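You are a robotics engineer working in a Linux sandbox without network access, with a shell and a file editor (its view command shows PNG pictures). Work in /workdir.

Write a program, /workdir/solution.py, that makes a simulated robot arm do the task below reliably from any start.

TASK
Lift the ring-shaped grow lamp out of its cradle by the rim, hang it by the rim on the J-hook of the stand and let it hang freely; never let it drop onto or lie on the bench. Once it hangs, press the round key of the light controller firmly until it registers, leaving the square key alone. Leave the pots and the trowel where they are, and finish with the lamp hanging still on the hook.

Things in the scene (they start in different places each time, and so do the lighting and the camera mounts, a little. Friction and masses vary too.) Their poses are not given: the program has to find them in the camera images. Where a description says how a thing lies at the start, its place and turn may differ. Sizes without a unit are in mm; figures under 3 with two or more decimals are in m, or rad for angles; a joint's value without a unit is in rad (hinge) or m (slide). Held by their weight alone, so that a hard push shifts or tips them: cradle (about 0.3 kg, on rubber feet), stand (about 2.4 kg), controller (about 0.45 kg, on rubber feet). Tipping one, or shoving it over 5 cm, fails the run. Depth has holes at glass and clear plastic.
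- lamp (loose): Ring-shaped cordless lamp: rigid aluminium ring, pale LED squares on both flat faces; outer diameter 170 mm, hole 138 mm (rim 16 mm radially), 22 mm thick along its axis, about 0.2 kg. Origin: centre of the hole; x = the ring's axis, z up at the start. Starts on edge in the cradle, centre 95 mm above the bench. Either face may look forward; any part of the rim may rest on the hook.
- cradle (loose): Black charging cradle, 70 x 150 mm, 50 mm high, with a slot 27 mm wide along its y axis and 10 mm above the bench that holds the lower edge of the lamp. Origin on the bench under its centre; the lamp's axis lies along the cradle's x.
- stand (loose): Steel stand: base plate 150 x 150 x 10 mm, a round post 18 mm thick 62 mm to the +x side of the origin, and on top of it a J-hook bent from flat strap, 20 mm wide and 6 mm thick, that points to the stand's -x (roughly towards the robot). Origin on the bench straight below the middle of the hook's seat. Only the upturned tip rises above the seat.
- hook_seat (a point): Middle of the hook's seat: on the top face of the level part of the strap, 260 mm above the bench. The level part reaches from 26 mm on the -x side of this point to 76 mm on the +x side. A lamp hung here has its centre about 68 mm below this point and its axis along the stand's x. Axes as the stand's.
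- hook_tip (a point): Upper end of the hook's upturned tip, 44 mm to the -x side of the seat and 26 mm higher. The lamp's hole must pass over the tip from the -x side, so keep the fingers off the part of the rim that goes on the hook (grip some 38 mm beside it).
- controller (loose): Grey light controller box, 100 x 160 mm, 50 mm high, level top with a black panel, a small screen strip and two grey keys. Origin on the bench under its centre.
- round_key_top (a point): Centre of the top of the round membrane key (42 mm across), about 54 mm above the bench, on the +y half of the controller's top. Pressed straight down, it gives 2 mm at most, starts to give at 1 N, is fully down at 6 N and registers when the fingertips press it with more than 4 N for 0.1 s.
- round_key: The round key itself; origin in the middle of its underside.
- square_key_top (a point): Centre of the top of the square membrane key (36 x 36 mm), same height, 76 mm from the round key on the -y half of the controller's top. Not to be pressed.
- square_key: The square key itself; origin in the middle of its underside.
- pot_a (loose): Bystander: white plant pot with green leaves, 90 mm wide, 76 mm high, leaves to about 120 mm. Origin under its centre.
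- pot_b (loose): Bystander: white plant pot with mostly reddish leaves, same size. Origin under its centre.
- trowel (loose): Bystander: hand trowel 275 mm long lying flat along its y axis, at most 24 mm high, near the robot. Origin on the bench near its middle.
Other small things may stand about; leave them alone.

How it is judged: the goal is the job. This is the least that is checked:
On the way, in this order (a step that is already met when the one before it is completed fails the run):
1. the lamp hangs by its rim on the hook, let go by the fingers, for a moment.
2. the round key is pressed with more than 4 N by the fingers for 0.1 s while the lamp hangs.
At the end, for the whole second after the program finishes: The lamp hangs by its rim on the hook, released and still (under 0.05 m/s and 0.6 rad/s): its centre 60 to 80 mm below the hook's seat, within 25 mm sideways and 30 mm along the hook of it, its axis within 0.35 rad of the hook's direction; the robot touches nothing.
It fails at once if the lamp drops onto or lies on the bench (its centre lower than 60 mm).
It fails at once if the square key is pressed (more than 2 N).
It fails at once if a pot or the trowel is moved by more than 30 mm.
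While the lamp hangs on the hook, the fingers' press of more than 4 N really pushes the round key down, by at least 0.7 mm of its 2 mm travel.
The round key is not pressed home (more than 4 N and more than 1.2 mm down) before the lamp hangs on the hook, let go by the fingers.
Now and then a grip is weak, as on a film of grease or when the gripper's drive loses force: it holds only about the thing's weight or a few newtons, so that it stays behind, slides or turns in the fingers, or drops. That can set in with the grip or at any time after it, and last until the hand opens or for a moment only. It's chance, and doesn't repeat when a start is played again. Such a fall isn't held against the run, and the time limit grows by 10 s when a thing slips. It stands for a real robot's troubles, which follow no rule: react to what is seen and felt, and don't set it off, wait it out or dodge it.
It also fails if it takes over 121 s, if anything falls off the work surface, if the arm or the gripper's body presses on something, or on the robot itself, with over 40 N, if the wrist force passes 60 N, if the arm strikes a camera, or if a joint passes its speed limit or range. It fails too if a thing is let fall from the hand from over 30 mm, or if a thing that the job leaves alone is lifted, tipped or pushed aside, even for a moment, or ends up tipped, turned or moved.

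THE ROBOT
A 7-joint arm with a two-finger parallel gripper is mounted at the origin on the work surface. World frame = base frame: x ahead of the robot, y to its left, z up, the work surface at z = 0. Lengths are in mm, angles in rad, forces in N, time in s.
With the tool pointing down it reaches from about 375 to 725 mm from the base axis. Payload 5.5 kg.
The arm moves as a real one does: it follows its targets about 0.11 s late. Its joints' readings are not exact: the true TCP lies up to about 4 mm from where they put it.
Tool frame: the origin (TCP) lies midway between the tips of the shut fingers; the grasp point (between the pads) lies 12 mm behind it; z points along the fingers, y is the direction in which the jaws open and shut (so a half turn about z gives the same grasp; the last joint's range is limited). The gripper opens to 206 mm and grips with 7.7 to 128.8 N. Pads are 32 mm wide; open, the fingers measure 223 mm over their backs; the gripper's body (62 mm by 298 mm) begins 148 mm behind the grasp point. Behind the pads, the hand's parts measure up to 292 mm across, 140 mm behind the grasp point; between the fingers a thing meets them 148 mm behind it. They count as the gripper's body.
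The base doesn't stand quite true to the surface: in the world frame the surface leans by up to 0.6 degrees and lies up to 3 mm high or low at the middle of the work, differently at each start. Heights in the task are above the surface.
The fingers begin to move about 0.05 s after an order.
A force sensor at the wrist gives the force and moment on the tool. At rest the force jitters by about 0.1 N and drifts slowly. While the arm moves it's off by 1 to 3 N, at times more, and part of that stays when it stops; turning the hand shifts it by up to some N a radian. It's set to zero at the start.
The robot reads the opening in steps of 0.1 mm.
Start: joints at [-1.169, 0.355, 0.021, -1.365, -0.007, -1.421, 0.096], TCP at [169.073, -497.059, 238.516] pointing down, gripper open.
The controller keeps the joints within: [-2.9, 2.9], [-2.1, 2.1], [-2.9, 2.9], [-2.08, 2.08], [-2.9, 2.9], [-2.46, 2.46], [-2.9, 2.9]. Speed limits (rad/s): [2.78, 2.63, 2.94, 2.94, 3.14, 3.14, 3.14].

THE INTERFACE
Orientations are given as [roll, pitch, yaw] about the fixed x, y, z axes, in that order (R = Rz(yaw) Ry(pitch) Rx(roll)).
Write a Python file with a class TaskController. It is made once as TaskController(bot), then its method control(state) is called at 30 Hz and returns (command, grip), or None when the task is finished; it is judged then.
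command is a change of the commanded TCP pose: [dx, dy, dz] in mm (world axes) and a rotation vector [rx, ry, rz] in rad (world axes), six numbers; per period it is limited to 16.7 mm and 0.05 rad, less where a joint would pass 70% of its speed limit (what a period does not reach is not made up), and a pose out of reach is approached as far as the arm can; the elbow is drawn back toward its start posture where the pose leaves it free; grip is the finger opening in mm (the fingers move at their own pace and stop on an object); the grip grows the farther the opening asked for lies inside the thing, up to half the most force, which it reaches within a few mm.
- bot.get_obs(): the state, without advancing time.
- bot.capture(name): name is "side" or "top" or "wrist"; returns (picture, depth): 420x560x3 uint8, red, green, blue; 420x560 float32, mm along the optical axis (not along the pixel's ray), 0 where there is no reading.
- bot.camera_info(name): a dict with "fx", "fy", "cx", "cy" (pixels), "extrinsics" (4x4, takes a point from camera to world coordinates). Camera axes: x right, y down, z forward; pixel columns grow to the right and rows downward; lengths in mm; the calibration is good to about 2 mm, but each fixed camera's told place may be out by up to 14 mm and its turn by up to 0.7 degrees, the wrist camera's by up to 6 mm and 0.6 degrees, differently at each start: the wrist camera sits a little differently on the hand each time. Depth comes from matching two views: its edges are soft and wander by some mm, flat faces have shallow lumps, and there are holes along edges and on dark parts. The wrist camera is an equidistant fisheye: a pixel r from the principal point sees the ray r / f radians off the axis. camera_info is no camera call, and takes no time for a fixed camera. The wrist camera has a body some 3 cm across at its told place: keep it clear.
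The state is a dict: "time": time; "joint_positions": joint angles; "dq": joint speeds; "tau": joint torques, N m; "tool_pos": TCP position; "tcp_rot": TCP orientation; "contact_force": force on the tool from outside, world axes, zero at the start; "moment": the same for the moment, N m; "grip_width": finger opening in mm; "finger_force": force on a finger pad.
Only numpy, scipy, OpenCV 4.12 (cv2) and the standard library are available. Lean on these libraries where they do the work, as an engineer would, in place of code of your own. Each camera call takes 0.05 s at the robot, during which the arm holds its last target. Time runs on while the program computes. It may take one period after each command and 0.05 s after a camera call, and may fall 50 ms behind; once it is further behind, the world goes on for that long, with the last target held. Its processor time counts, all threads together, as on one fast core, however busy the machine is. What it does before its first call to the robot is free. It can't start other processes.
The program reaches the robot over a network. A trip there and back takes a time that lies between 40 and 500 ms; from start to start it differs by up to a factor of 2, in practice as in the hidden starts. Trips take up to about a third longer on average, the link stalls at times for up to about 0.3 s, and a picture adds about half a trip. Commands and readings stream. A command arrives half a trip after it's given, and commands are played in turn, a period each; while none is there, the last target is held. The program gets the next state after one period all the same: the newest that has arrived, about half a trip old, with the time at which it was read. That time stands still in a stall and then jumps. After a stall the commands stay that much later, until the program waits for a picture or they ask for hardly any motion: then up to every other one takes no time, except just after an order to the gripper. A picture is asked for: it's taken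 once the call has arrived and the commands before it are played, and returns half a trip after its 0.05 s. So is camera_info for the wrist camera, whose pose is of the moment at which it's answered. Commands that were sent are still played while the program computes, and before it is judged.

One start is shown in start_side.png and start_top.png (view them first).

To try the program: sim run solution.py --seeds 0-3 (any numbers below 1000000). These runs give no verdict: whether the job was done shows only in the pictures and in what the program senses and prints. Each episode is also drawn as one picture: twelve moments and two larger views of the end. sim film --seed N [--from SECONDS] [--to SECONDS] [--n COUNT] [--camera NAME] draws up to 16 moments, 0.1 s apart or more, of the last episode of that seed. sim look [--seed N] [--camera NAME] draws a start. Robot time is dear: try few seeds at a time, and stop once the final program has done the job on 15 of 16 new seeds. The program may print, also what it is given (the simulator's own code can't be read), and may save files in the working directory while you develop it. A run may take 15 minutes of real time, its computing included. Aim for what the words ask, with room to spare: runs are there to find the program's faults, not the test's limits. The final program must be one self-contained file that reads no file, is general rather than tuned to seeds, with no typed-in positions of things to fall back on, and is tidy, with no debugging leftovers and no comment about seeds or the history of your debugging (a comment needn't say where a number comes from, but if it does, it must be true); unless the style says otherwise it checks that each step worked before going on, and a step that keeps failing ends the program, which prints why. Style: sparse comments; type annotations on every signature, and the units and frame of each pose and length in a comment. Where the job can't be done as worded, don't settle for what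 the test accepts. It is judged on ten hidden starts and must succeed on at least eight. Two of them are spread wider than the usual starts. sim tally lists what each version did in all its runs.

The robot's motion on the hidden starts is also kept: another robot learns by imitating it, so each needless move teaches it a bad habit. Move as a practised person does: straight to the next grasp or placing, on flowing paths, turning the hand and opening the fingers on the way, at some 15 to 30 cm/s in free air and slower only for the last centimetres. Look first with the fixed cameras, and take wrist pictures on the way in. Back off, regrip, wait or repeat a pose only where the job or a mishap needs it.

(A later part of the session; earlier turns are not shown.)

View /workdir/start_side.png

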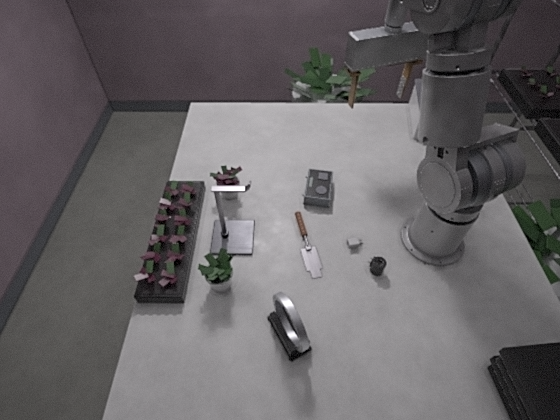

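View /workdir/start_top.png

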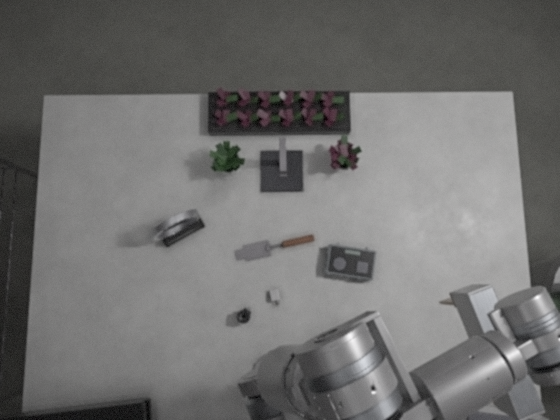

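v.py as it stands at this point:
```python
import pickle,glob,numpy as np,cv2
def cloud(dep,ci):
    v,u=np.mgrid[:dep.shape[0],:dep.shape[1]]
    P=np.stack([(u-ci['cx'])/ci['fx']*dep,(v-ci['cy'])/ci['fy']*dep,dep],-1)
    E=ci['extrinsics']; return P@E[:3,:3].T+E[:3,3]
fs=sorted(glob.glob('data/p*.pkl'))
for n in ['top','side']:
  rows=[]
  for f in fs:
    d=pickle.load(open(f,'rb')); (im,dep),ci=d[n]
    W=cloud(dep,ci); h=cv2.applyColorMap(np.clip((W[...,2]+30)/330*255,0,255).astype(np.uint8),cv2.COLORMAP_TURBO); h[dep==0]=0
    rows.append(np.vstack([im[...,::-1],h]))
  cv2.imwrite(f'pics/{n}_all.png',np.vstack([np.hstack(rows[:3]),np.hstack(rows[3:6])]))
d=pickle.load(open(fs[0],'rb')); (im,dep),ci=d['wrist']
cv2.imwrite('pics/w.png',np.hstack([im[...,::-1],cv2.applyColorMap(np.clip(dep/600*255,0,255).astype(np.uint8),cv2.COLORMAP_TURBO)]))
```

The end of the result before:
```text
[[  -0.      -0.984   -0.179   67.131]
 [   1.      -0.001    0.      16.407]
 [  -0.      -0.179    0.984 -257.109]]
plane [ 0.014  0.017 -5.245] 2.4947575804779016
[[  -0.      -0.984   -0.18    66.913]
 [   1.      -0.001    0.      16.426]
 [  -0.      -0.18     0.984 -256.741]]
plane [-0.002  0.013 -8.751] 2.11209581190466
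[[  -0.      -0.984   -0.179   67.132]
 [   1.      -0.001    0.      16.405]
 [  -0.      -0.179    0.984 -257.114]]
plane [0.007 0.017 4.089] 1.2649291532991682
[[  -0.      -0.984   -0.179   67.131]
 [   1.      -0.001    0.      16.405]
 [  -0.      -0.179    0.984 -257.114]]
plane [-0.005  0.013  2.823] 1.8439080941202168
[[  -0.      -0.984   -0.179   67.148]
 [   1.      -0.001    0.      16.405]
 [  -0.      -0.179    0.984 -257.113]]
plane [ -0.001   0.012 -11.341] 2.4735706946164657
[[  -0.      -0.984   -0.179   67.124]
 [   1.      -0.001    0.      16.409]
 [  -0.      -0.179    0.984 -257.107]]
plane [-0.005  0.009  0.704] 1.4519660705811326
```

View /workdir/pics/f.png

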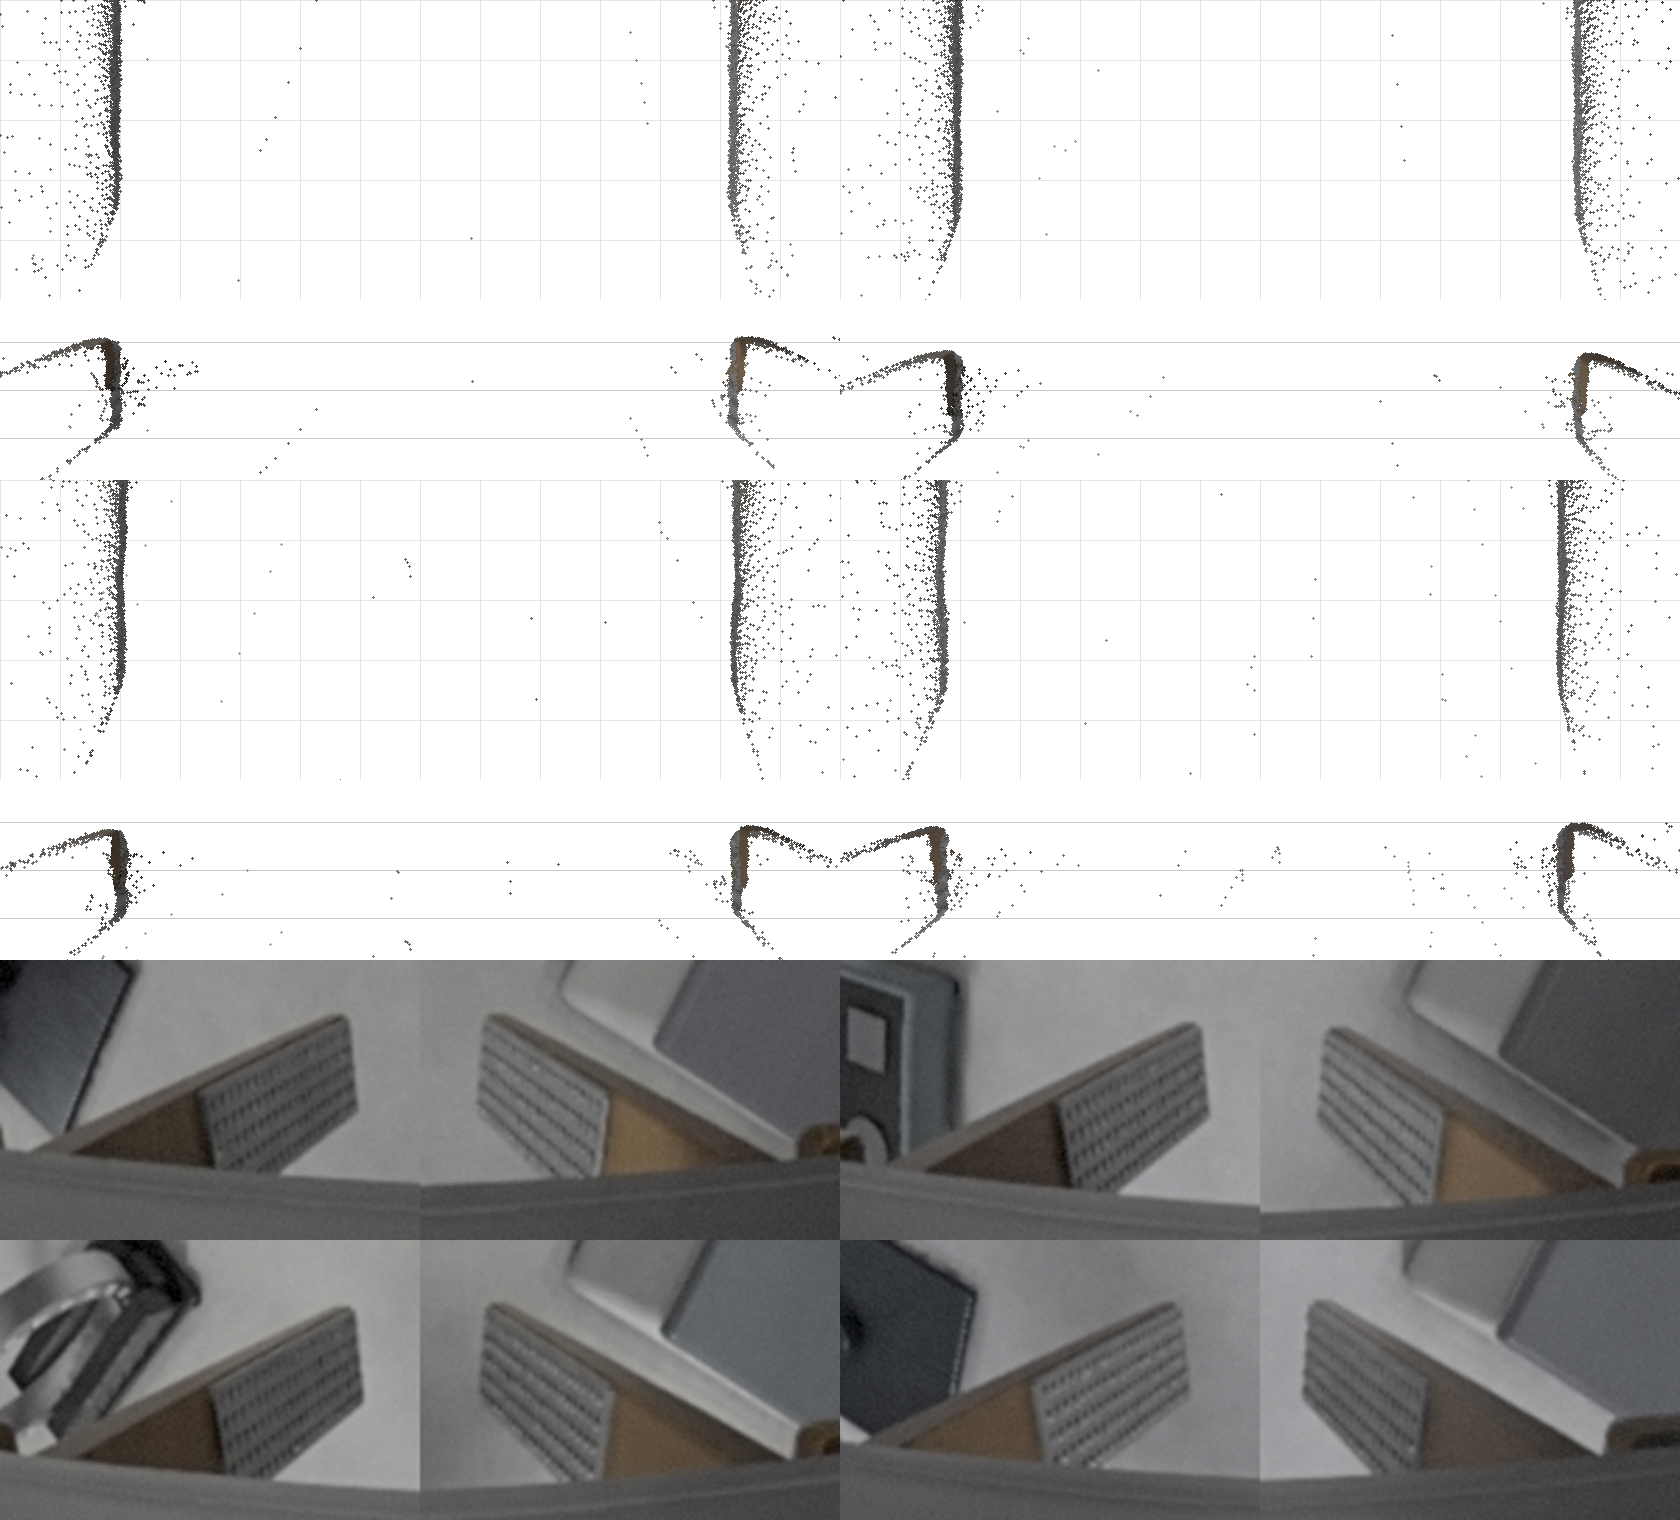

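```bash
cd /workdir; for s in $(seq 10 25); do sim look --seed $s --camera top; done | tail -3; ls pics; cat >> v2.py <<'E'
print('body')
for f in fs:
    d=pickle.load(open(f,'rb')); (im,dep),ci=d['wrist']; st=d['st']
    T=np.eye(4);T[:3,:3]=Ro.from_euler('xyz',st['tcp_rot']).as_matrix();T[:3,3]=st['tool_pos']
    X=np.linalg.inv(T)@ci['extrinsics']
    P=fish(dep,ci)@X[:3,:3].T+X[:3,3]
    print([np.round(np.median(P[r,250:300][dep[r,250:300]>0],0)[[0,2]],1).tolist() for r in range(280,380,12)])
    out=[]
    for s in(-1,1):
        m=(dep>0)&(P[...,2]<-15)&(P[...,2]>-65)&(abs(P[...,1]-s*103)<12)&(abs(P[...,0])<9)
        out.append(np.median(P[m][:,1]))
        m=(dep>0)&(P[...,2]<-15)&(P[...,2]>-65)&(abs(P[...,1]-s*103)<12)
        out.append(np.percentile(P[m][:,0],95))
    print('   mid',(out[0]+out[2])/2,'scale',(out[2]-out[0])/st['grip_width'],'x',out[1],out[3])
E
python3 v2.py | sed -n '/body/,$p'
```

```text
picture: /workdir/pics/look_14.png
picture: /workdir/pics/look_15.png
picture: /workdir/pics/look_16.png
f.png
look_1.png
look_10.png
look_11.png
look_12.png
look_13.png
look_14.png
look_15.png
look_16.png
look_2.png
look_3.png
look_4.png
look_5.png
look_6.png
look_7.png
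look_8.png
look_9.png
side_all.png
top_all.png
w.png
body
[[-128.5, 224.6], [31.6, -178.3], [31.4, -185.0], [31.8, -192.0], [31.7, -197.1], [31.6, -201.8], [31.7, -206.2], [31.7, -210.0], [30.9, -212.5]]
   mid 1.4106540105136887 scale 1.0011112846983594 x 15.617106695691982 16.327510228024934
[[-137.9, 246.0], [25.0, -163.9], [26.5, -175.4], [26.6, -182.6], [26.4, -188.3], [26.6, -194.0], [26.5, -198.8], [26.5, -203.1], [26.6, -207.1]]
   mid 2.434505177344711 scale 1.0049041983058986 x 11.646644964899114 10.701180369211318
[[-131.9, 232.7], [14.2, -139.6], [28.3, -178.8], [28.3, -185.5], [28.5, -191.7], [28.3, -196.6], [28.4, -201.4], [28.4, -205.6], [28.1, -209.0]]
   mid 2.920865368039493 scale 0.9962069705564999 x 12.085257055587437 12.826696866181031
[[-132.6, 234.5], [29.0, -172.4], [29.1, -180.3], [29.1, -186.9], [29.3, -193.1], [29.1, -197.9], [29.0, -202.2], [29.0, -206.4], [29.0, -210.1]]
   mid -2.8185910774781178 scale 1.004385857389425 x 12.879061062246024 13.587583720989151
[[35.5, -179.1], [35.5, -186.8], [35.5, -193.1], [35.5, -198.8], [35.4, -203.3], [35.6, -207.9], [35.3, -211.3], [33.1, -211.8], [30.9, -212.4]]
   mid 3.173258413035377 scale 1.009934281222187 x 20.569713388555517 19.97759639430976
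[[33.1, -173.3], [33.2, -181.6], [33.0, -188.3], [33.1, -194.3], [33.2, -199.6], [33.0, -204.0], [33.1, -208.1], [33.2, -212.0], [31.0, -212.6]]
   mid 1.4795446135392893 scale 1.0018337402957886 x 16.368248101977255 18.31509476712904
```

```bash
cd /workdir; python3 -c "
import cv2,numpy as np
ims=[cv2.imread(f'pics/look_{i}.png') for i in range(1,17)]
print(ims[0].shape)
ims=[cv2.resize(i,(560,420))[60:340,70:490] for i in ims]
cv2.imwrite('pics/m.png',np.vstack([np.hstack(ims[4*r:4*r+4]) for r in range(4)]))"; rm pics/look_*
```

View /workdir/pics/m.png

```text
(420, 560, 3)
```

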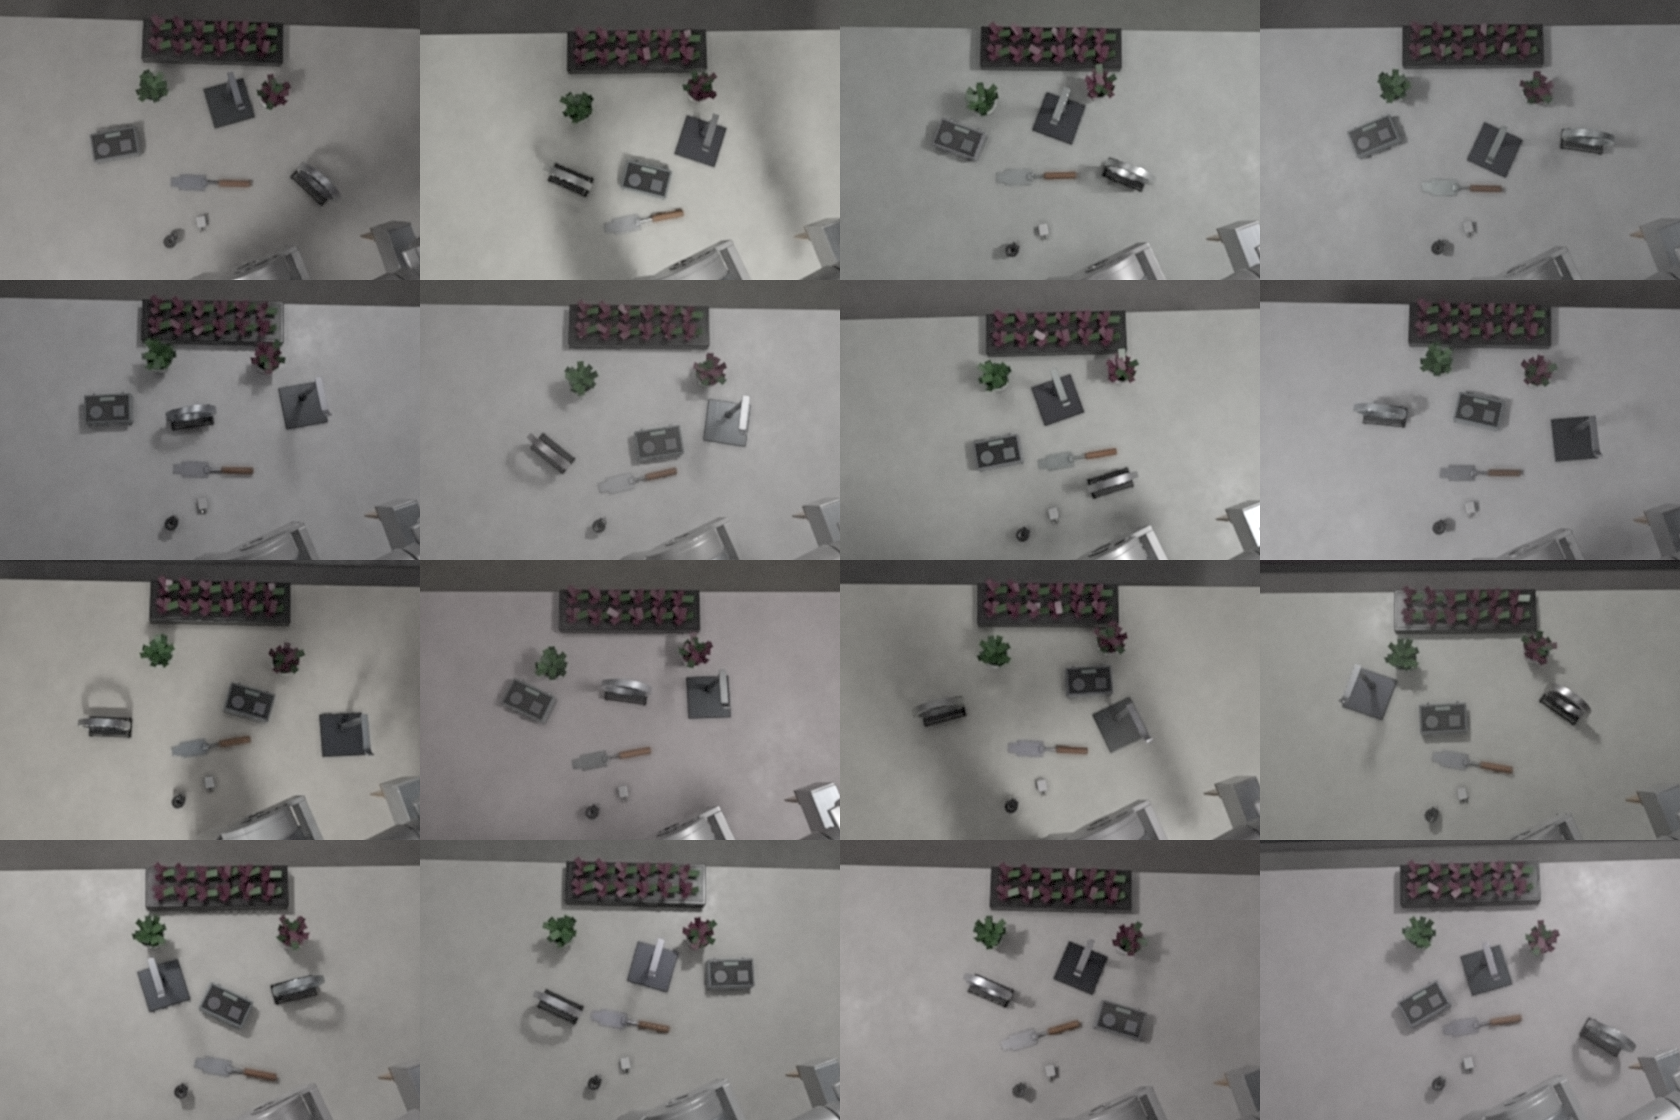

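```bash
cd /workdir; cat > solution.py <<'E'
"""Hang the ring lamp on the stand's hook, then press the controller's round key.

Lengths are in mm, angles in rad, forces in N and times in s. Positions are in the
world frame unless a comment names another one.
"""
from __future__ import annotations

from dataclasses import dataclass
from typing import Any, Callable, Generator

import cv2
import numpy as np
from scipy.interpolate import BSpline
from scipy.ndimage import uniform_filter1d
from scipy.optimize import least_squares
from scipy.spatial.transform import Rotation

Array = np.ndarray
Command = tuple[Array, float]
Steps = Generator[Command, None, Any]

PERIOD = 1 / 30  # s
UP = np.array([0.0, 0.0, 1.0])  # world

# Things: mm, each in its own frame.
RING_OUTER, RING_INNER, RING_THICK = 85.0, 69.0, 22.0
CRADLED_HEIGHT = 95.0  # lamp centre above the bench
HANG_DROP = 68.3  # lamp centre below the seat
SEAT_HEIGHT = 260.0  # above the bench
TIP_X, TIP_RISE, BEND_X, STRAP_END_X, STRAP_WIDTH = -44.0, 26.0, -26.0, 76.0, 20.0
BOX_SIZE = (100.0, 160.0)
KEY_HEIGHT, KEY_OFFSET, KEY_RADIUS, SQUARE_SIDE = 54.0, 38.0, 21.0, 36.0

# Hand: mm, tool frame.
PAD_HALF_WIDTH = 16.0
HOLD = np.array([42.0, 0.0, 32.0])  # lamp centre when gripped, on the camera's side
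OPEN_WIDTH, GRIP_WIDTH = 60.0, 10.0
WRIST_LIMIT = 2.7  # rad, last joint

# Motion.
FAST, NEAR = 280.0, 70.0  # mm/s in free air and close to things
ACCEL = 700.0  # mm/s^2
TURN_RATE = 1.1  # rad/s
TRIES = 4


class Failure(Exception):
    """A step that cannot be completed."""


@dataclass
class Pose:
    """An upright thing: origin in mm and heading of its x axis in rad, world frame."""

    pos: Array
    yaw: float

    def world(self, local: Any) -> Array:
        """Points in this frame (mm) -> world (mm)."""
        return np.asarray(local, float) @ about_z(self.yaw).T + self.pos

    def local(self, world: Array) -> Array:
        """World points (mm) -> this frame (mm)."""
        return (world - self.pos) @ about_z(self.yaw)


@dataclass
class WristView:
    picture: Array
    points: Array  # mm, tool frame, valid readings only
    pos: Array  # TCP, mm, world
    rot: Rotation  # tool -> world

    def cloud(self) -> Array:
        """The readings in mm, world frame."""
        return self.points @ self.rot.as_matrix().T + self.pos


def about_z(yaw: float) -> Array:
    c, s = np.cos(yaw), np.sin(yaw)
    return np.array([[c, -s, 0.0], [s, c, 0.0], [0.0, 0.0, 1.0]])


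def wrap(angle: float, period: float = 2 * np.pi) -> float:
    return (angle + period / 2) % period - period / 2


def azimuth(point: Array) -> float:
    return float(np.arctan2(point[1], point[0]))


def hand_down(yaw: float, tilt: float = 0.0) -> Rotation:
    """Tool -> world for a hand that points down, then tilts about its jaw axis (rad)."""
    return Rotation.from_euler("xyz", [np.pi, 0.0, yaw]) * Rotation.from_rotvec([0.0, tilt, 0.0])


def thinned(points: Array, most: int) -> Array:
    return points[:: len(points) // most + 1]


# ---------------------------------------------------------------- perception


def pixel_rays(info: dict, shape: tuple[int, ...], fisheye: bool) -> Array:
    """Each pixel's point at unit depth, camera frame."""
    rows, cols = np.mgrid[: shape[0], : shape[1]].astype(np.float32)
    x, y = (cols - info["cx"]) / info["fx"], (rows - info["cy"]) / info["fy"]
    if fisheye:
        angle = np.hypot(x, y) + 1e-9
        stretch = np.tan(angle) / angle
        x, y = x * stretch, y * stretch
    return np.dstack([x, y, np.ones_like(x)])


def bench_cloud(depth: Array, info: dict) -> Array:
    """A fixed camera's pixels as world x, y and height above the bench, mm; NaN in holes."""
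    pose = info["extrinsics"]
    cloud = (pixel_rays(info, depth.shape, False) * depth[..., None]) @ pose[:3, :3].T + pose[:3, 3]
    cloud[depth <= 0] = np.nan
    sample = cloud[::4, ::4].reshape(-1, 3)
    sample = sample[(sample[:, 0] > 200) & (np.hypot(sample[:, 0], sample[:, 1]) < 850) & (abs(sample[:, 2]) < 70)]
    design = np.c_[sample[:, :2], np.ones(len(sample))]
    plane = np.array([0.0, 0.0, np.median(sample[:, 2])])
    for band in (20.0, 10.0, 7.0):
        flat = abs(sample[:, 2] - design @ plane) < band
        plane = np.linalg.lstsq(design[flat], sample[flat, 2], rcond=None)[0]
    cloud[..., 2] -= cloud[..., :2] @ plane[:2] + plane[2]
    return cloud


def blobs(cloud: Array, mask: Array, join: int = 1) -> list[Array]:
    """The points of each connected patch of the mask that lies within reach."""
    grown = cv2.dilate(mask.astype(np.uint8), np.ones((join, join), np.uint8))
    count, labels = cv2.connectedComponents(grown)
    keep = mask & np.isfinite(cloud[..., 2])
    points, labels = cloud[keep], labels[keep]
    patches = [points[labels == k] for k in np.flatnonzero(np.bincount(labels, minlength=count) >= 25)]
    return [p for p in patches if p[:, 0].mean() > 100 and 300 < np.hypot(*p[:, :2].mean(0)) < 820]


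def outline(points: Array) -> tuple[Array, float, float, float]:
    """Centre (mm), heading of the long side (rad), length and width (mm), seen from above."""
    mean = points[:, :2].mean(0)
    axes = np.linalg.svd(points[:, :2] - mean, full_matrices=False)[2]
    low, high = np.percentile((points[:, :2] - mean) @ axes.T, [2, 98], axis=0)
    return mean + (low + high) / 2 @ axes, azimuth(axes[0]), *(high - low)


def best_match(patches: list[Array], length: float, width: float, top: float) -> tuple[Array, float] | None:
    """Centre (mm) and heading (rad) of the patch most like the given size and top height (mm)."""
    best, least = None, 1.0
    for patch in patches:
        centre, heading, long, short = outline(patch)
        misfit = np.linalg.norm([(long - length) / 70, (short - width) / 45, (np.percentile(patch[:, 2], 85) - top) / 35])
        if misfit < least:
            best, least = (centre, heading), misfit
    return best


def survey(cloud: Array) -> tuple[Pose | None, Pose | None, Pose | None]:
    """Lamp centre, hook seat and controller top from the top camera, good to a few cm."""
    height = cloud[..., 2]
    free = cv2.dilate((height > 330).astype(np.uint8), np.ones((9, 9), np.uint8)) == 0
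    lamp = hook = box = None

    found = best_match(blobs(cloud, free & (height > 235), 5), 112, 18, SEAT_HEIGHT)
    if found:
        centre, heading = found
        outward = azimuth(centre) / 2
        hook = Pose(np.r_[centre, SEAT_HEIGHT], outward + wrap(heading - outward, np.pi))
        hook.pos = hook.world([-(TIP_X + STRAP_END_X) / 2, 0, 0])
        free &= cv2.dilate((height > 235).astype(np.uint8), np.ones((7, 7), np.uint8)) == 0

    found = best_match(blobs(cloud, free & (height > 140), 3), 130, 20, CRADLED_HEIGHT + RING_OUTER - 3)
    if found:
        lamp = Pose(np.r_[found[0], CRADLED_HEIGHT], wrap(found[1] + np.pi / 2, np.pi))

    level = cv2.morphologyEx(((height > 32) & (height < 68)).astype(np.uint8), cv2.MORPH_CLOSE, np.ones((3, 3), np.uint8))
    level = cv2.morphologyEx(level, cv2.MORPH_OPEN, cv2.getStructuringElement(cv2.MORPH_ELLIPSE, (15, 15)))
    found = best_match(blobs(cloud, level > 0), BOX_SIZE[1] - 12, BOX_SIZE[0] - 8, KEY_HEIGHT)
    if found:
        box = Pose(np.r_[found[0], KEY_HEIGHT], wrap(found[1] + np.pi / 2, np.pi))
    return lamp, hook, box


def pad_offset(points: Array, opening: float) -> Array:
    """How far the open pads appear from their true place: mm, tool frame."""
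    offsets = []
    for side in (-1, 1):
        pad = points[(abs(points[:, 1] - side * opening / 2) < 13) & (abs(points[:, 2] + 40) < 25) & (abs(points[:, 0]) < 30)]
        if len(pad) < 100:
            raise Failure("the wrist camera does not show the fingers")
        edge = np.percentile(pad[:, 0], 95)
        face = pad[abs(pad[:, 0] - edge + PAD_HALF_WIDTH) < 9]
        offsets.append([edge - PAD_HALF_WIDTH, np.median(face[:, 1]), 0.0])
    return np.mean(offsets, axis=0)


def vote_circle(points: Array, guess: Array, reach: float) -> Array:
    """The centre within reach of the guess whose rim passes through most of the 2D points (mm)."""
    steps = np.arange(-reach, reach + 1, 3.0)
    centres = guess + np.stack(np.meshgrid(steps, steps), -1).reshape(-1, 2)
    some = thinned(points, 150)
    radii = np.hypot(some[:, 0] - centres[:, :1], some[:, 1] - centres[:, 1:])
    return centres[np.exp(-(((radii - RING_OUTER) / 3) ** 2)).sum(1).argmax()]


def fit_ring(cloud: Array, guess: Pose, reach: float) -> Pose | None:
    """The upright lamp whose outer band is seen from above, within reach (mm) of the guess."""
    local = guess.local(cloud)
    local = local[(abs(local[:, 0]) < RING_THICK / 2 + reach) & (abs(local[:, 1]) < RING_OUTER + reach)
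                  & (local[:, 2] > 38) & (local[:, 2] < RING_OUTER + 20)]
    if len(local) < 200:
        return None
    local = thinned(local, 1500)
    centre = vote_circle(local[:, 1:], np.zeros(2), reach)
    band = local[abs(np.hypot(*(local[:, 1:] - centre).T) - RING_OUTER) < 5]

    def misfit(q: Array, points: Array) -> Array:
        p = Pose(q[:3], q[3]).local(points)
        return np.r_[np.hypot(p[:, 1], p[:, 2]) - RING_OUTER, 0.1 * p[:, 0]]

    q = np.r_[np.median(band[:, 0]), centre, 0.0]
    for margin in (12.0, 5.0, 3.0):
        radial, axial = misfit(q, local).reshape(2, -1)
        band = local[(abs(radial) < 4) & (abs(axial) < 0.1 * (RING_THICK / 2 + margin))]
        if len(band) < 100:
            return None
        q = least_squares(misfit, q, args=(band,), loss="soft_l1", f_scale=1.5, x_scale=[1, 1, 1, 0.02], max_nfev=8).x
    if np.ptp(band[:, 1]) < 70:
        return None
    return Pose(guess.world(q[:3]), guess.yaw + q[3])


def fit_held_ring(points: Array) -> Array | None:
    """Centre of the lamp between the jaws: mm, tool frame."""
    band = points[(abs(points[:, 1]) < 7) & (points[:, 0] > PAD_HALF_WIDTH + 5) & (abs(points[:, 2]) < 135)][:, ::2]
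    if len(band) < 100:
        return None
    centre = vote_circle(band, np.array([20.0, 35.0]), 66.0)
    band = thinned(band[abs(np.hypot(*(band - centre).T) - RING_OUTER) < 4], 600)
    if len(band) < 80 or np.ptp(band[:, 0]) < 25:
        return None
    centre = least_squares(lambda c: np.hypot(*(band - c).T) - RING_OUTER, centre, loss="soft_l1", max_nfev=10).x
    return np.array([centre[0], 0.0, centre[1]])


def fit_hook(cloud: Array, guess: Pose) -> Pose | None:
    """The hook's seat from a close view from above."""
    local = guess.local(cloud)
    local = local[(abs(local[:, 0] - 20) < 100) & (abs(local[:, 1]) < 45) & (abs(local[:, 2] - 12) < 35)]
    middle = local[abs(local[:, 0] - 25) < 30]
    if len(middle) < 150:
        return None
    level = np.median(middle[:, 2])
    strap = local[(abs(local[:, 2] - level) < 3.5) & (abs(local[:, 1] - np.median(middle[:, 1])) < 22)]
    centre, heading, length, width = outline(strap)
    if not (75 < length < 130 and 10 < width < 30):
        return None
    seat = Pose(np.r_[centre, level], wrap(heading, np.pi))
    seat.pos = seat.world([-(BEND_X + STRAP_END_X) / 2, 0, 0])
    near = seat.local(strap)
    seat.pos[2] += np.median(near[abs(near[:, 0] - 5) < 25, 2])
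    return Pose(guess.world(seat.pos), guess.yaw + seat.yaw)


def key_templates() -> tuple[Array, Array]:
    """The round and the square key on their dark panel, 1 mm a pixel."""
    y, x = np.mgrid[-26:27, -26:27]
    disc = np.clip(KEY_RADIUS + 0.5 - np.hypot(x, y), 0, 1)
    square = np.clip(SQUARE_SIDE / 2 + 0.5 - np.maximum(abs(x), abs(y)), 0, 1)
    return tuple(cv2.GaussianBlur(t.astype(np.float32), (0, 0), 1.0) for t in (disc, square))


# ---------------------------------------------------------------- paths


def curve(controls: list[Array]) -> Array:
    """A smooth path from the first control point to the last (mm, world)."""
    degree = min(3, len(controls) - 1)
    knots = np.r_[np.zeros(degree), np.linspace(0, 1, len(controls) - degree + 1), np.ones(degree)]
    return BSpline(knots, np.array(controls), degree)(np.linspace(0, 1, 160))


def around_base(start: Array, end: Array, share: float, height: float) -> Array:
    """A point part of the way from start to end, bowed away from the robot's base (mm, world)."""
    point = start + share * (end - start)
    radius = np.hypot(*point[:2])
    least = min(np.hypot(*start[:2]), np.hypot(*end[:2]), 470.0)
    return np.r_[point[:2] * max(1.0, least / radius), height]


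def arc_length(path: Array) -> Array:
    return np.r_[0.0, np.cumsum(np.linalg.norm(np.diff(path, axis=0), axis=1) + 1e-6)]


def turn_share(path: Array, span: tuple[float, float]) -> Array:
    """How much of the hand's turn is done at each point; it turns within span (shares of the length)."""
    along = arc_length(path)
    u = np.clip((along / along[-1] - span[0]) / (span[1] - span[0]), 0, 1)
    return u * u * (3 - 2 * u)


def schedule(path: Array, turned: Array, limit: Array) -> Array:
    """Fractional path index for each period, given the angle turned (rad) and speed limit (mm/s)."""
    along = arc_length(path)
    bend = np.linalg.norm(np.gradient(np.gradient(path, along, axis=0), along, axis=0), axis=1)
    limit = np.minimum.reduce([limit, np.sqrt(ACCEL / (bend + 1e-9)), TURN_RATE / (np.gradient(turned, along) + 1e-9)])
    limit[[0, -1]] = 0.0
    speed = np.sqrt((limit**2 + 2 * ACCEL * abs(along - along[:, None])).min(1))
    times = np.r_[0.0, np.cumsum(2 * np.diff(along) / (speed[1:] + speed[:-1]))]
    ticks = np.arange(-1, np.ceil(times[-1] / PERIOD) + 3) * PERIOD
    eased = uniform_filter1d(np.interp(ticks, times, along), 5, mode="nearest")
    return np.interp(eased, along, np.arange(len(path)))


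def hand_points(opening: float) -> Array:
    """Points on the fingers, the gripper's body and the camera: mm, tool frame."""
    fingers = [[x, s * (opening / 2 + t), z] for x in (-16, 16) for s in (-1, 1) for t, z in ((9, 0), (20, -75), (43, -150))]
    body = [[x, y, -152] for x in (-31, 31) for y in np.linspace(-149, 149, 11)]
    return np.array(fingers + body + [[85, 0, -235], [85, 35, -235]], float)


def lamp_points(centre: Array) -> Array:
    """Points on the held lamp, given its centre: mm, tool frame."""
    angles = np.linspace(0, 2 * np.pi, 20, endpoint=False)
    return centre + np.array([[RING_OUTER * np.cos(a), y, RING_OUTER * np.sin(a)] for a in angles for y in (-11, 11)])


def swept(path: Array, start: Rotation, end: Rotation, share: Array, points: Array) -> Array:
    """Where the tool-frame points pass (mm, world) while the TCP follows the path."""
    turns = (Rotation.from_rotvec(share[::4, None] * (end * start.inv()).as_rotvec()) * start).as_matrix()
    return (path[::4, None] + points @ turns.transpose(0, 2, 1)).reshape(-1, 3)


def stand_gap(points: Array, hook: Pose, loaded: bool) -> float:
    """Least distance (mm) from world points to the space below the hook and, if loaded, its lamp."""
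    local = hook.local(points)
    boxes = [([TIP_X - 3, -STRAP_WIDTH / 2, -np.inf], [STRAP_END_X, STRAP_WIDTH / 2, TIP_RISE])]
    if loaded:
        boxes.append(([-16, -RING_OUTER, -np.inf], [16, RING_OUTER, RING_OUTER - HANG_DROP]))
    return min(np.linalg.norm(local - np.clip(local, low, high), axis=1).min() for low, high in boxes)


# ---------------------------------------------------------------- the task


class TaskController:
    def __init__(self, bot: Any) -> None:
        self.bot = bot
        self.state: dict = {}
        self.pos = np.zeros(3)  # commanded TCP, mm, world
        self.rot = Rotation.identity()  # commanded tool -> world
        self.grip = 0.0  # commanded opening, mm
        self.steps = self.job()

    def control(self, state: dict) -> Command | None:
        self.state = state
        try:
            return next(self.steps, None)
        except Failure as reason:
            print(f"Stopped: {reason}.")
            return None

    def job(self) -> Steps:
        self.look_around()
        yield from self.pick_up()
        yield from self.hang()
        yield from self.press_key()
        print("The lamp hangs on the hook and the round key was pressed.")

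    # -- sensing

    def read_pose(self) -> None:
        self.state = self.bot.get_obs()
        self.pos = np.array(self.state["tool_pos"], float)
        self.rot = Rotation.from_euler("xyz", self.state["tcp_rot"])

    def look_around(self) -> None:
        """Find the things with the top camera and check the wrist camera against the open fingers."""
        info = self.bot.camera_info("top")
        for _ in range(TRIES):
            things = survey(bench_cloud(self.bot.capture("top")[1], info))
            missing = [name for name, thing in zip(("lamp", "hook", "controller"), things) if thing is None]
            if not missing:
                break
        else:
            raise Failure(f"cannot find the {' or the '.join(missing)}")
        self.lamp, self.hook, self.box = things

        self.lens = self.bot.camera_info("wrist")
        depth = self.bot.capture("wrist")[1]
        self.read_pose()
        self.grip = self.state["grip_width"]
        mount = self.rot.inv().as_matrix() @ (self.lens["extrinsics"][:3] - np.c_[np.zeros((3, 3)), self.pos])
        self.eye_rot, self.eye_pos = mount[:, :3], mount[:, 3]  # camera -> tool, mm
        self.rays = pixel_rays(self.lens, depth.shape, True) @ self.eye_rot.T
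        self.eye_pos = self.eye_pos - pad_offset(self.wrist_points(depth), self.grip)

    def wrist_points(self, depth: Array) -> Array:
        """Wrist depth -> points in mm, tool frame, without the gripper's body."""
        valid = depth > 115
        return self.rays[valid] * depth[valid, None] + self.eye_pos

    def look(self) -> Steps:
        yield from self.hold(2)
        picture, depth = self.bot.capture("wrist")
        self.read_pose()
        return WristView(picture, self.wrist_points(depth), self.pos, self.rot)

    def find_key(self, view: WristView, guess: Pose) -> tuple[Array, bool] | None:
        """Top centre (mm, world) of the key near the guess, and whether it is the round one."""
        local = guess.local(view.cloud())
        top = local[(np.hypot(local[:, 0], local[:, 1]) < 45) & (abs(local[:, 2]) < 25)]
        if len(top) < 200:
            return None
        plane = Pose(guess.pos + np.median(top[:, 2]) * UP, guess.yaw)
        half = 60
        y, x = np.mgrid[-half : half + 1, -half : half + 1]
        seen = (view.rot.inv().apply(plane.world(np.c_[x.ravel(), y.ravel(), 0 * x.ravel()]) - view.pos) - self.eye_pos) @ self.eye_rot
        off_axis = np.hypot(seen[:, 0], seen[:, 1]) + 1e-9
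        scale = np.arctan2(off_axis, seen[:, 2]) / off_axis
        cols = (self.lens["cx"] + self.lens["fx"] * scale * seen[:, 0]).reshape(x.shape).astype(np.float32)
        rows = (self.lens["cy"] + self.lens["fy"] * scale * seen[:, 1]).reshape(x.shape).astype(np.float32)
        flat = cv2.remap(cv2.cvtColor(view.picture, cv2.COLOR_RGB2GRAY).astype(np.float32), cols, rows, cv2.INTER_LINEAR)
        disc, square = (cv2.minMaxLoc(cv2.matchTemplate(flat, t, cv2.TM_CCOEFF_NORMED)) for t in key_templates())
        _, score, _, corner = max(disc, square, key=lambda match: match[1])
        if score < 0.6:
            return None
        centre = np.array(corner) + 26 - half
        local = plane.local(view.cloud())
        cap = local[(np.hypot(*(local[:, :2] - centre).T) < 14) & (abs(local[:, 2]) < 12), 2]
        if len(cap) < 30:
            return None
        return plane.world([*centre, np.median(cap)]), disc[1] > square[1]

    # -- moving

    def step(self, pos: Array, rot: Rotation) -> Command:
        """The command that takes the TCP target to pos (mm, world) and rot (tool -> world)."""
        change = np.r_[pos - self.pos, (rot * self.rot.inv()).as_rotvec()]
        self.pos, self.rot = pos, rot
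        return change, self.grip

    def hold(self, periods: int) -> Steps:
        for _ in range(periods):
            yield np.zeros(6), self.grip

    def wait_for(self, done: Callable[[], bool], timeout: float) -> Steps:
        for _ in range(round(timeout / PERIOD)):
            if done():
                return True
            yield from self.hold(1)
        return False

    def move(self, path: Array, rot: Rotation | None = None, span: tuple[float, float] = (0.0, 1.0),
             slow: tuple[float, float] = (0.0, 0.0), stop: Callable[[], bool] | None = None) -> Steps:
        """Follow the path (mm, world), slowly over its first and last slow mm; False if stopped."""
        start = self.rot
        turn = np.zeros(3) if rot is None else (rot * start.inv()).as_rotvec()
        share, along = turn_share(path, span), arc_length(path)
        limit = np.where((along < slow[0]) | (along > along[-1] - slow[1]), NEAR, FAST)
        index = schedule(path, share * np.linalg.norm(turn), limit)
        samples = np.column_stack([np.interp(index, np.arange(len(path)), column) for column in (*path.T, share)])
        for sample in samples:
            if stop and stop():
                return False
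            yield self.step(sample[:3], Rotation.from_rotvec(sample[3] * turn) * start)
        return True

    def lamp_lost(self) -> bool:
        return self.state["grip_width"] < RING_THICK - 5

    # -- the steps of the job

    def choose_side(self) -> float:
        """Hand yaw relative to the lamp's axis (rad) that keeps the last joint in range throughout."""
        def wrist(side: float) -> float:
            return max(abs(azimuth(thing.pos) - thing.yaw - side) for thing in (self.lamp, self.hook))

        nearer = min(-np.pi / 2, np.pi / 2, key=lambda side: abs(self.lamp.yaw + side - self.state["tcp_rot"][2]))
        return nearer if wrist(nearer) < max(WRIST_LIMIT, wrist(-nearer)) + 1e-6 else -nearer

    def pick_up(self) -> Steps:
        self.side = self.choose_side()
        rot = hand_down(self.lamp.yaw + self.side)
        above = self.lamp.pos - rot.apply(HOLD) + 105 * UP
        for rise in np.arange(0.0, 200.0, 15.0):
            height = max(self.pos[2], above[2]) + rise
            path = curve([self.pos, *(around_base(self.pos, above, share, height) for share in (0.15, 0.5, 0.95)), above])
            if stand_gap(swept(path, self.rot, rot, turn_share(path, (0, 1)), hand_points(120)), self.hook, False) > 45:
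                break
        self.grip = OPEN_WIDTH
        yield from self.move(path, rot)

        view = yield from self.look()
        lamp = fit_ring(view.cloud(), self.lamp, 36.0)
        if lamp is None:
            raise Failure("the wrist camera does not show the lamp")
        shift = (lamp.pos - self.lamp.pos) * [1, 1, 0]
        self.hook.pos += shift
        self.box.pos += shift
        self.lamp = lamp
        rot = hand_down(lamp.yaw + self.side)
        grasp = lamp.pos - rot.apply(HOLD)
        yield from self.move(curve([self.pos, grasp + 80 * UP, grasp + 55 * UP, grasp]), rot, (0.0, 0.5), (0, 12))
        self.grip = GRIP_WIDTH
        yield from self.wait_for(lambda: self.state["finger_force"] > 30, 2.5)

    def hang(self) -> Steps:
        rot = hand_down(self.hook.yaw + self.side)
        threading = TIP_RISE + 14 - HANG_DROP
        front = self.hook.world([TIP_X - 45, 0, threading]) - rot.apply(HOLD)
        start = self.pos
        load = np.vstack([lamp_points(HOLD), hand_points(RING_THICK)])
        for back in np.arange(0.0, 240.0, 20.0):
            lead = self.hook.world([-back, 0, 0]) - self.hook.pos
            path = curve([start, start + 50 * UP, start + 90 * UP, around_base(start, front + lead, 0.15, front[2]) + 0.5 * lead,
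                          around_base(start, front + lead, 0.7, front[2]) + 0.3 * lead, front])
            if stand_gap(swept(path, self.rot, rot, turn_share(path, (0.2, 1)), load), self.hook, False) > 27:
                break
        yield from self.move(path, rot, (70 / arc_length(path)[-1], 1.0), (15, 0), self.lamp_lost)
        view = yield from self.look()
        held = fit_held_ring(view.points)
        if held is None or self.lamp_lost():
            raise Failure("lost the lamp")
        hook = fit_hook(view.cloud(), self.hook)
        if hook is None:
            raise Failure("the wrist camera does not show the hook")
        print("held", held, "hook", hook, self.hook)
        self.hook = hook
        rot = hand_down(hook.yaw + self.side)
        controls = [hook.world([x, 0, z]) - rot.apply(held) for x, z in
                    ((TIP_X - 25, threading), (TIP_X + 5, threading), (0, threading), (3, threading - 15), (3, 1 - HANG_DROP))]
        yield from self.move(curve([self.pos, *controls]), rot, (0.0, 0.25), (0, 15))
        yield from self.hold(15)
        base = self.state["contact_force"][2]
        for _ in range(30):
            if self.state["contact_force"][2] - base > 2:
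                break
            yield self.step(self.pos - 4 * PERIOD * UP, self.rot)
        self.grip = OPEN_WIDTH
        yield from self.wait_for(lambda: self.state["grip_width"] > OPEN_WIDTH - 10, 2.5)
        view = yield from self.look()
        lamp = fit_ring(view.cloud(), Pose(hook.world([3, 0, -HANG_DROP]), hook.yaw), 12.0)
        print("hung", lamp and hook.local(lamp.pos), lamp and lamp.yaw - hook.yaw)

    def press_key(self) -> Steps:
        key = Pose(self.box.world([0, KEY_OFFSET, 0]), self.box.yaw)
        now = self.rot.as_euler("xyz")[2]
        best = None
        for turn in sorted(np.arange(-1.6, 1.7, 0.2), key=abs):
            if abs(azimuth(key.pos) - now - turn) > WRIST_LIMIT:
                continue
            rot = hand_down(now + turn)
            gap = stand_gap(key.pos + rot.apply(hand_points(0)), self.hook, True)
            if best is None or gap > best[0]:
                best = gap, rot
            if gap > 45:
                break
        gap, rot = best
        print("key gap", gap)
        above = key.pos + rot.apply([-28, 0, -130])
        start = self.pos
        clear = self.hook.pos[2] + TIP_RISE + 30
        for rise in np.arange(0.0, 100.0, 15.0):
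            path = curve([start, np.r_[start[:2], clear - 25], np.r_[start[:2], clear + rise], around_base(start, above, 0.4, clear + rise),
                          around_base(start, above, 0.9, (clear + above[2]) / 2 + rise), above])
            away = path[np.linalg.norm(path[:, :2] - start[:2], axis=1) > 10]
            if stand_gap(swept(away, self.rot, rot, turn_share(away, (0, 1)), hand_points(OPEN_WIDTH)), self.hook, True) > 18:
                break
        for command in self.move(path, rot, (80 / arc_length(path)[-1], 1.0), (10, 0)):
            if self.pos[2] > clear - 15:
                self.grip = 0.0
            yield command
        view = yield from self.look()
        found = self.find_key(view, key)
        print("key", found, key)
        if not found or not found[1]:
            raise Failure("cannot find the round key")
        top = found[0]
        yield from self.move(curve([self.pos, top + 60 * UP, top + 30 * UP, top + 9 * UP]), rot)
        yield from self.hold(15)
        base = self.state["contact_force"][2]
        for _ in range(120):
            if self.state["contact_force"][2] - base > 6:
                break
            yield self.step(self.pos - 4 * PERIOD * UP, self.rot)
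        yield from self.hold(20)
        yield from self.move(curve([self.pos, self.pos + 40 * UP]))
E
cat > devtail.py <<'E'

import pickle as _pk, os as _os
_Base=TaskController
class _Bot:
    def __init__(s,b,log): s.b=b; s.log=log
    def get_obs(s): return s.b.get_obs()
    def camera_info(s,n):
        r=s.b.camera_info(n); s.log['info'].setdefault(n,r); return r
    def capture(s,n):
        r=s.b.capture(n); s.log['caps'].append((n,r,s.b.get_obs(),len(s.log['rows']))); return r
class TaskController(_Base):
    def __init__(s,bot):
        s.log={'info':{},'caps':[],'rows':[]}
        super().__init__(_Bot(bot,s.log))
    def control(s,st):
        try: r=super().control(st)
        except Exception:
            import traceback; print(traceback.format_exc()); r=None
        g=s.steps; names=[]
        while g is not None and hasattr(g,'gi_code'): names.append(g.gi_code.co_name); g=g.gi_yieldfrom
        s.log['rows'].append((st,s.pos.copy(),s.grip,'/'.join(names[1:])))
        if r is None or len(s.log['rows'])%3000==0:
            import time
            name='/workdir/data/r%d_%d.pkl'%(int(time.time())%100000,_os.getpid())
            _pk.dump(s.log,open(name,'wb')); print('log',name)
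        return r
E
cat > t.py <<'E'
import pickle,glob,numpy as np,time
from solution import *
np.set_printoptions(precision=1,suppress=True,linewidth=150)
for f in sorted(glob.glob('data/p*.pkl')):
    d=pickle.load(open(f,'rb')); (im,dep),ci=d['top']
    t=time.time(); r=survey(bench_cloud(dep,ci)); print([(p.pos,round(p.yaw,2)) if p else None for p in r],time.time()-t)
E
python3 t.py
```

```text
[(array([598. , -68.6,  95. ]), 0.12), (array([ 585.8, -330.3,  260. ]), -0.31), (array([528.6, 211.2,  54. ]), 0.09)] 0.029858827590942383
[(array([544.8, 278.4,  95. ]), -0.38), (array([652.9, 108.8, 260. ]), -0.45), (array([ 601.4, -274.8,   54. ]), 0.1)] 0.015067815780639648
[(array([ 543.6, -316.1,   95. ]), -0.46), (array([666.3,  -1.8, 260. ]), 0.16), (array([504.8, 273. ,  54. ]), -0.1)] 0.016977310180664062
[(array([606.7, 116.6,  95. ]), 0.21), (array([ 552.9, -263.1,  260. ]), -0.06), (array([518.8, 379.1,  54. ]), -0.29)] 0.015845298767089844
[(array([ 396. , -310.1,   95. ]), -0.11), (array([549.6, 426.3, 260. ]), -0.49), (array([517.1, -97.2,  54. ]), -0.14)] 0.014948129653930664
[(array([557.9, 250.9,  95. ]), -0.3), (array([ 670.9, -125.2,  260. ]), -0.36), (array([ 514.8, -390.1,   54. ]), -0.29)] 0.017038345336914062
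```

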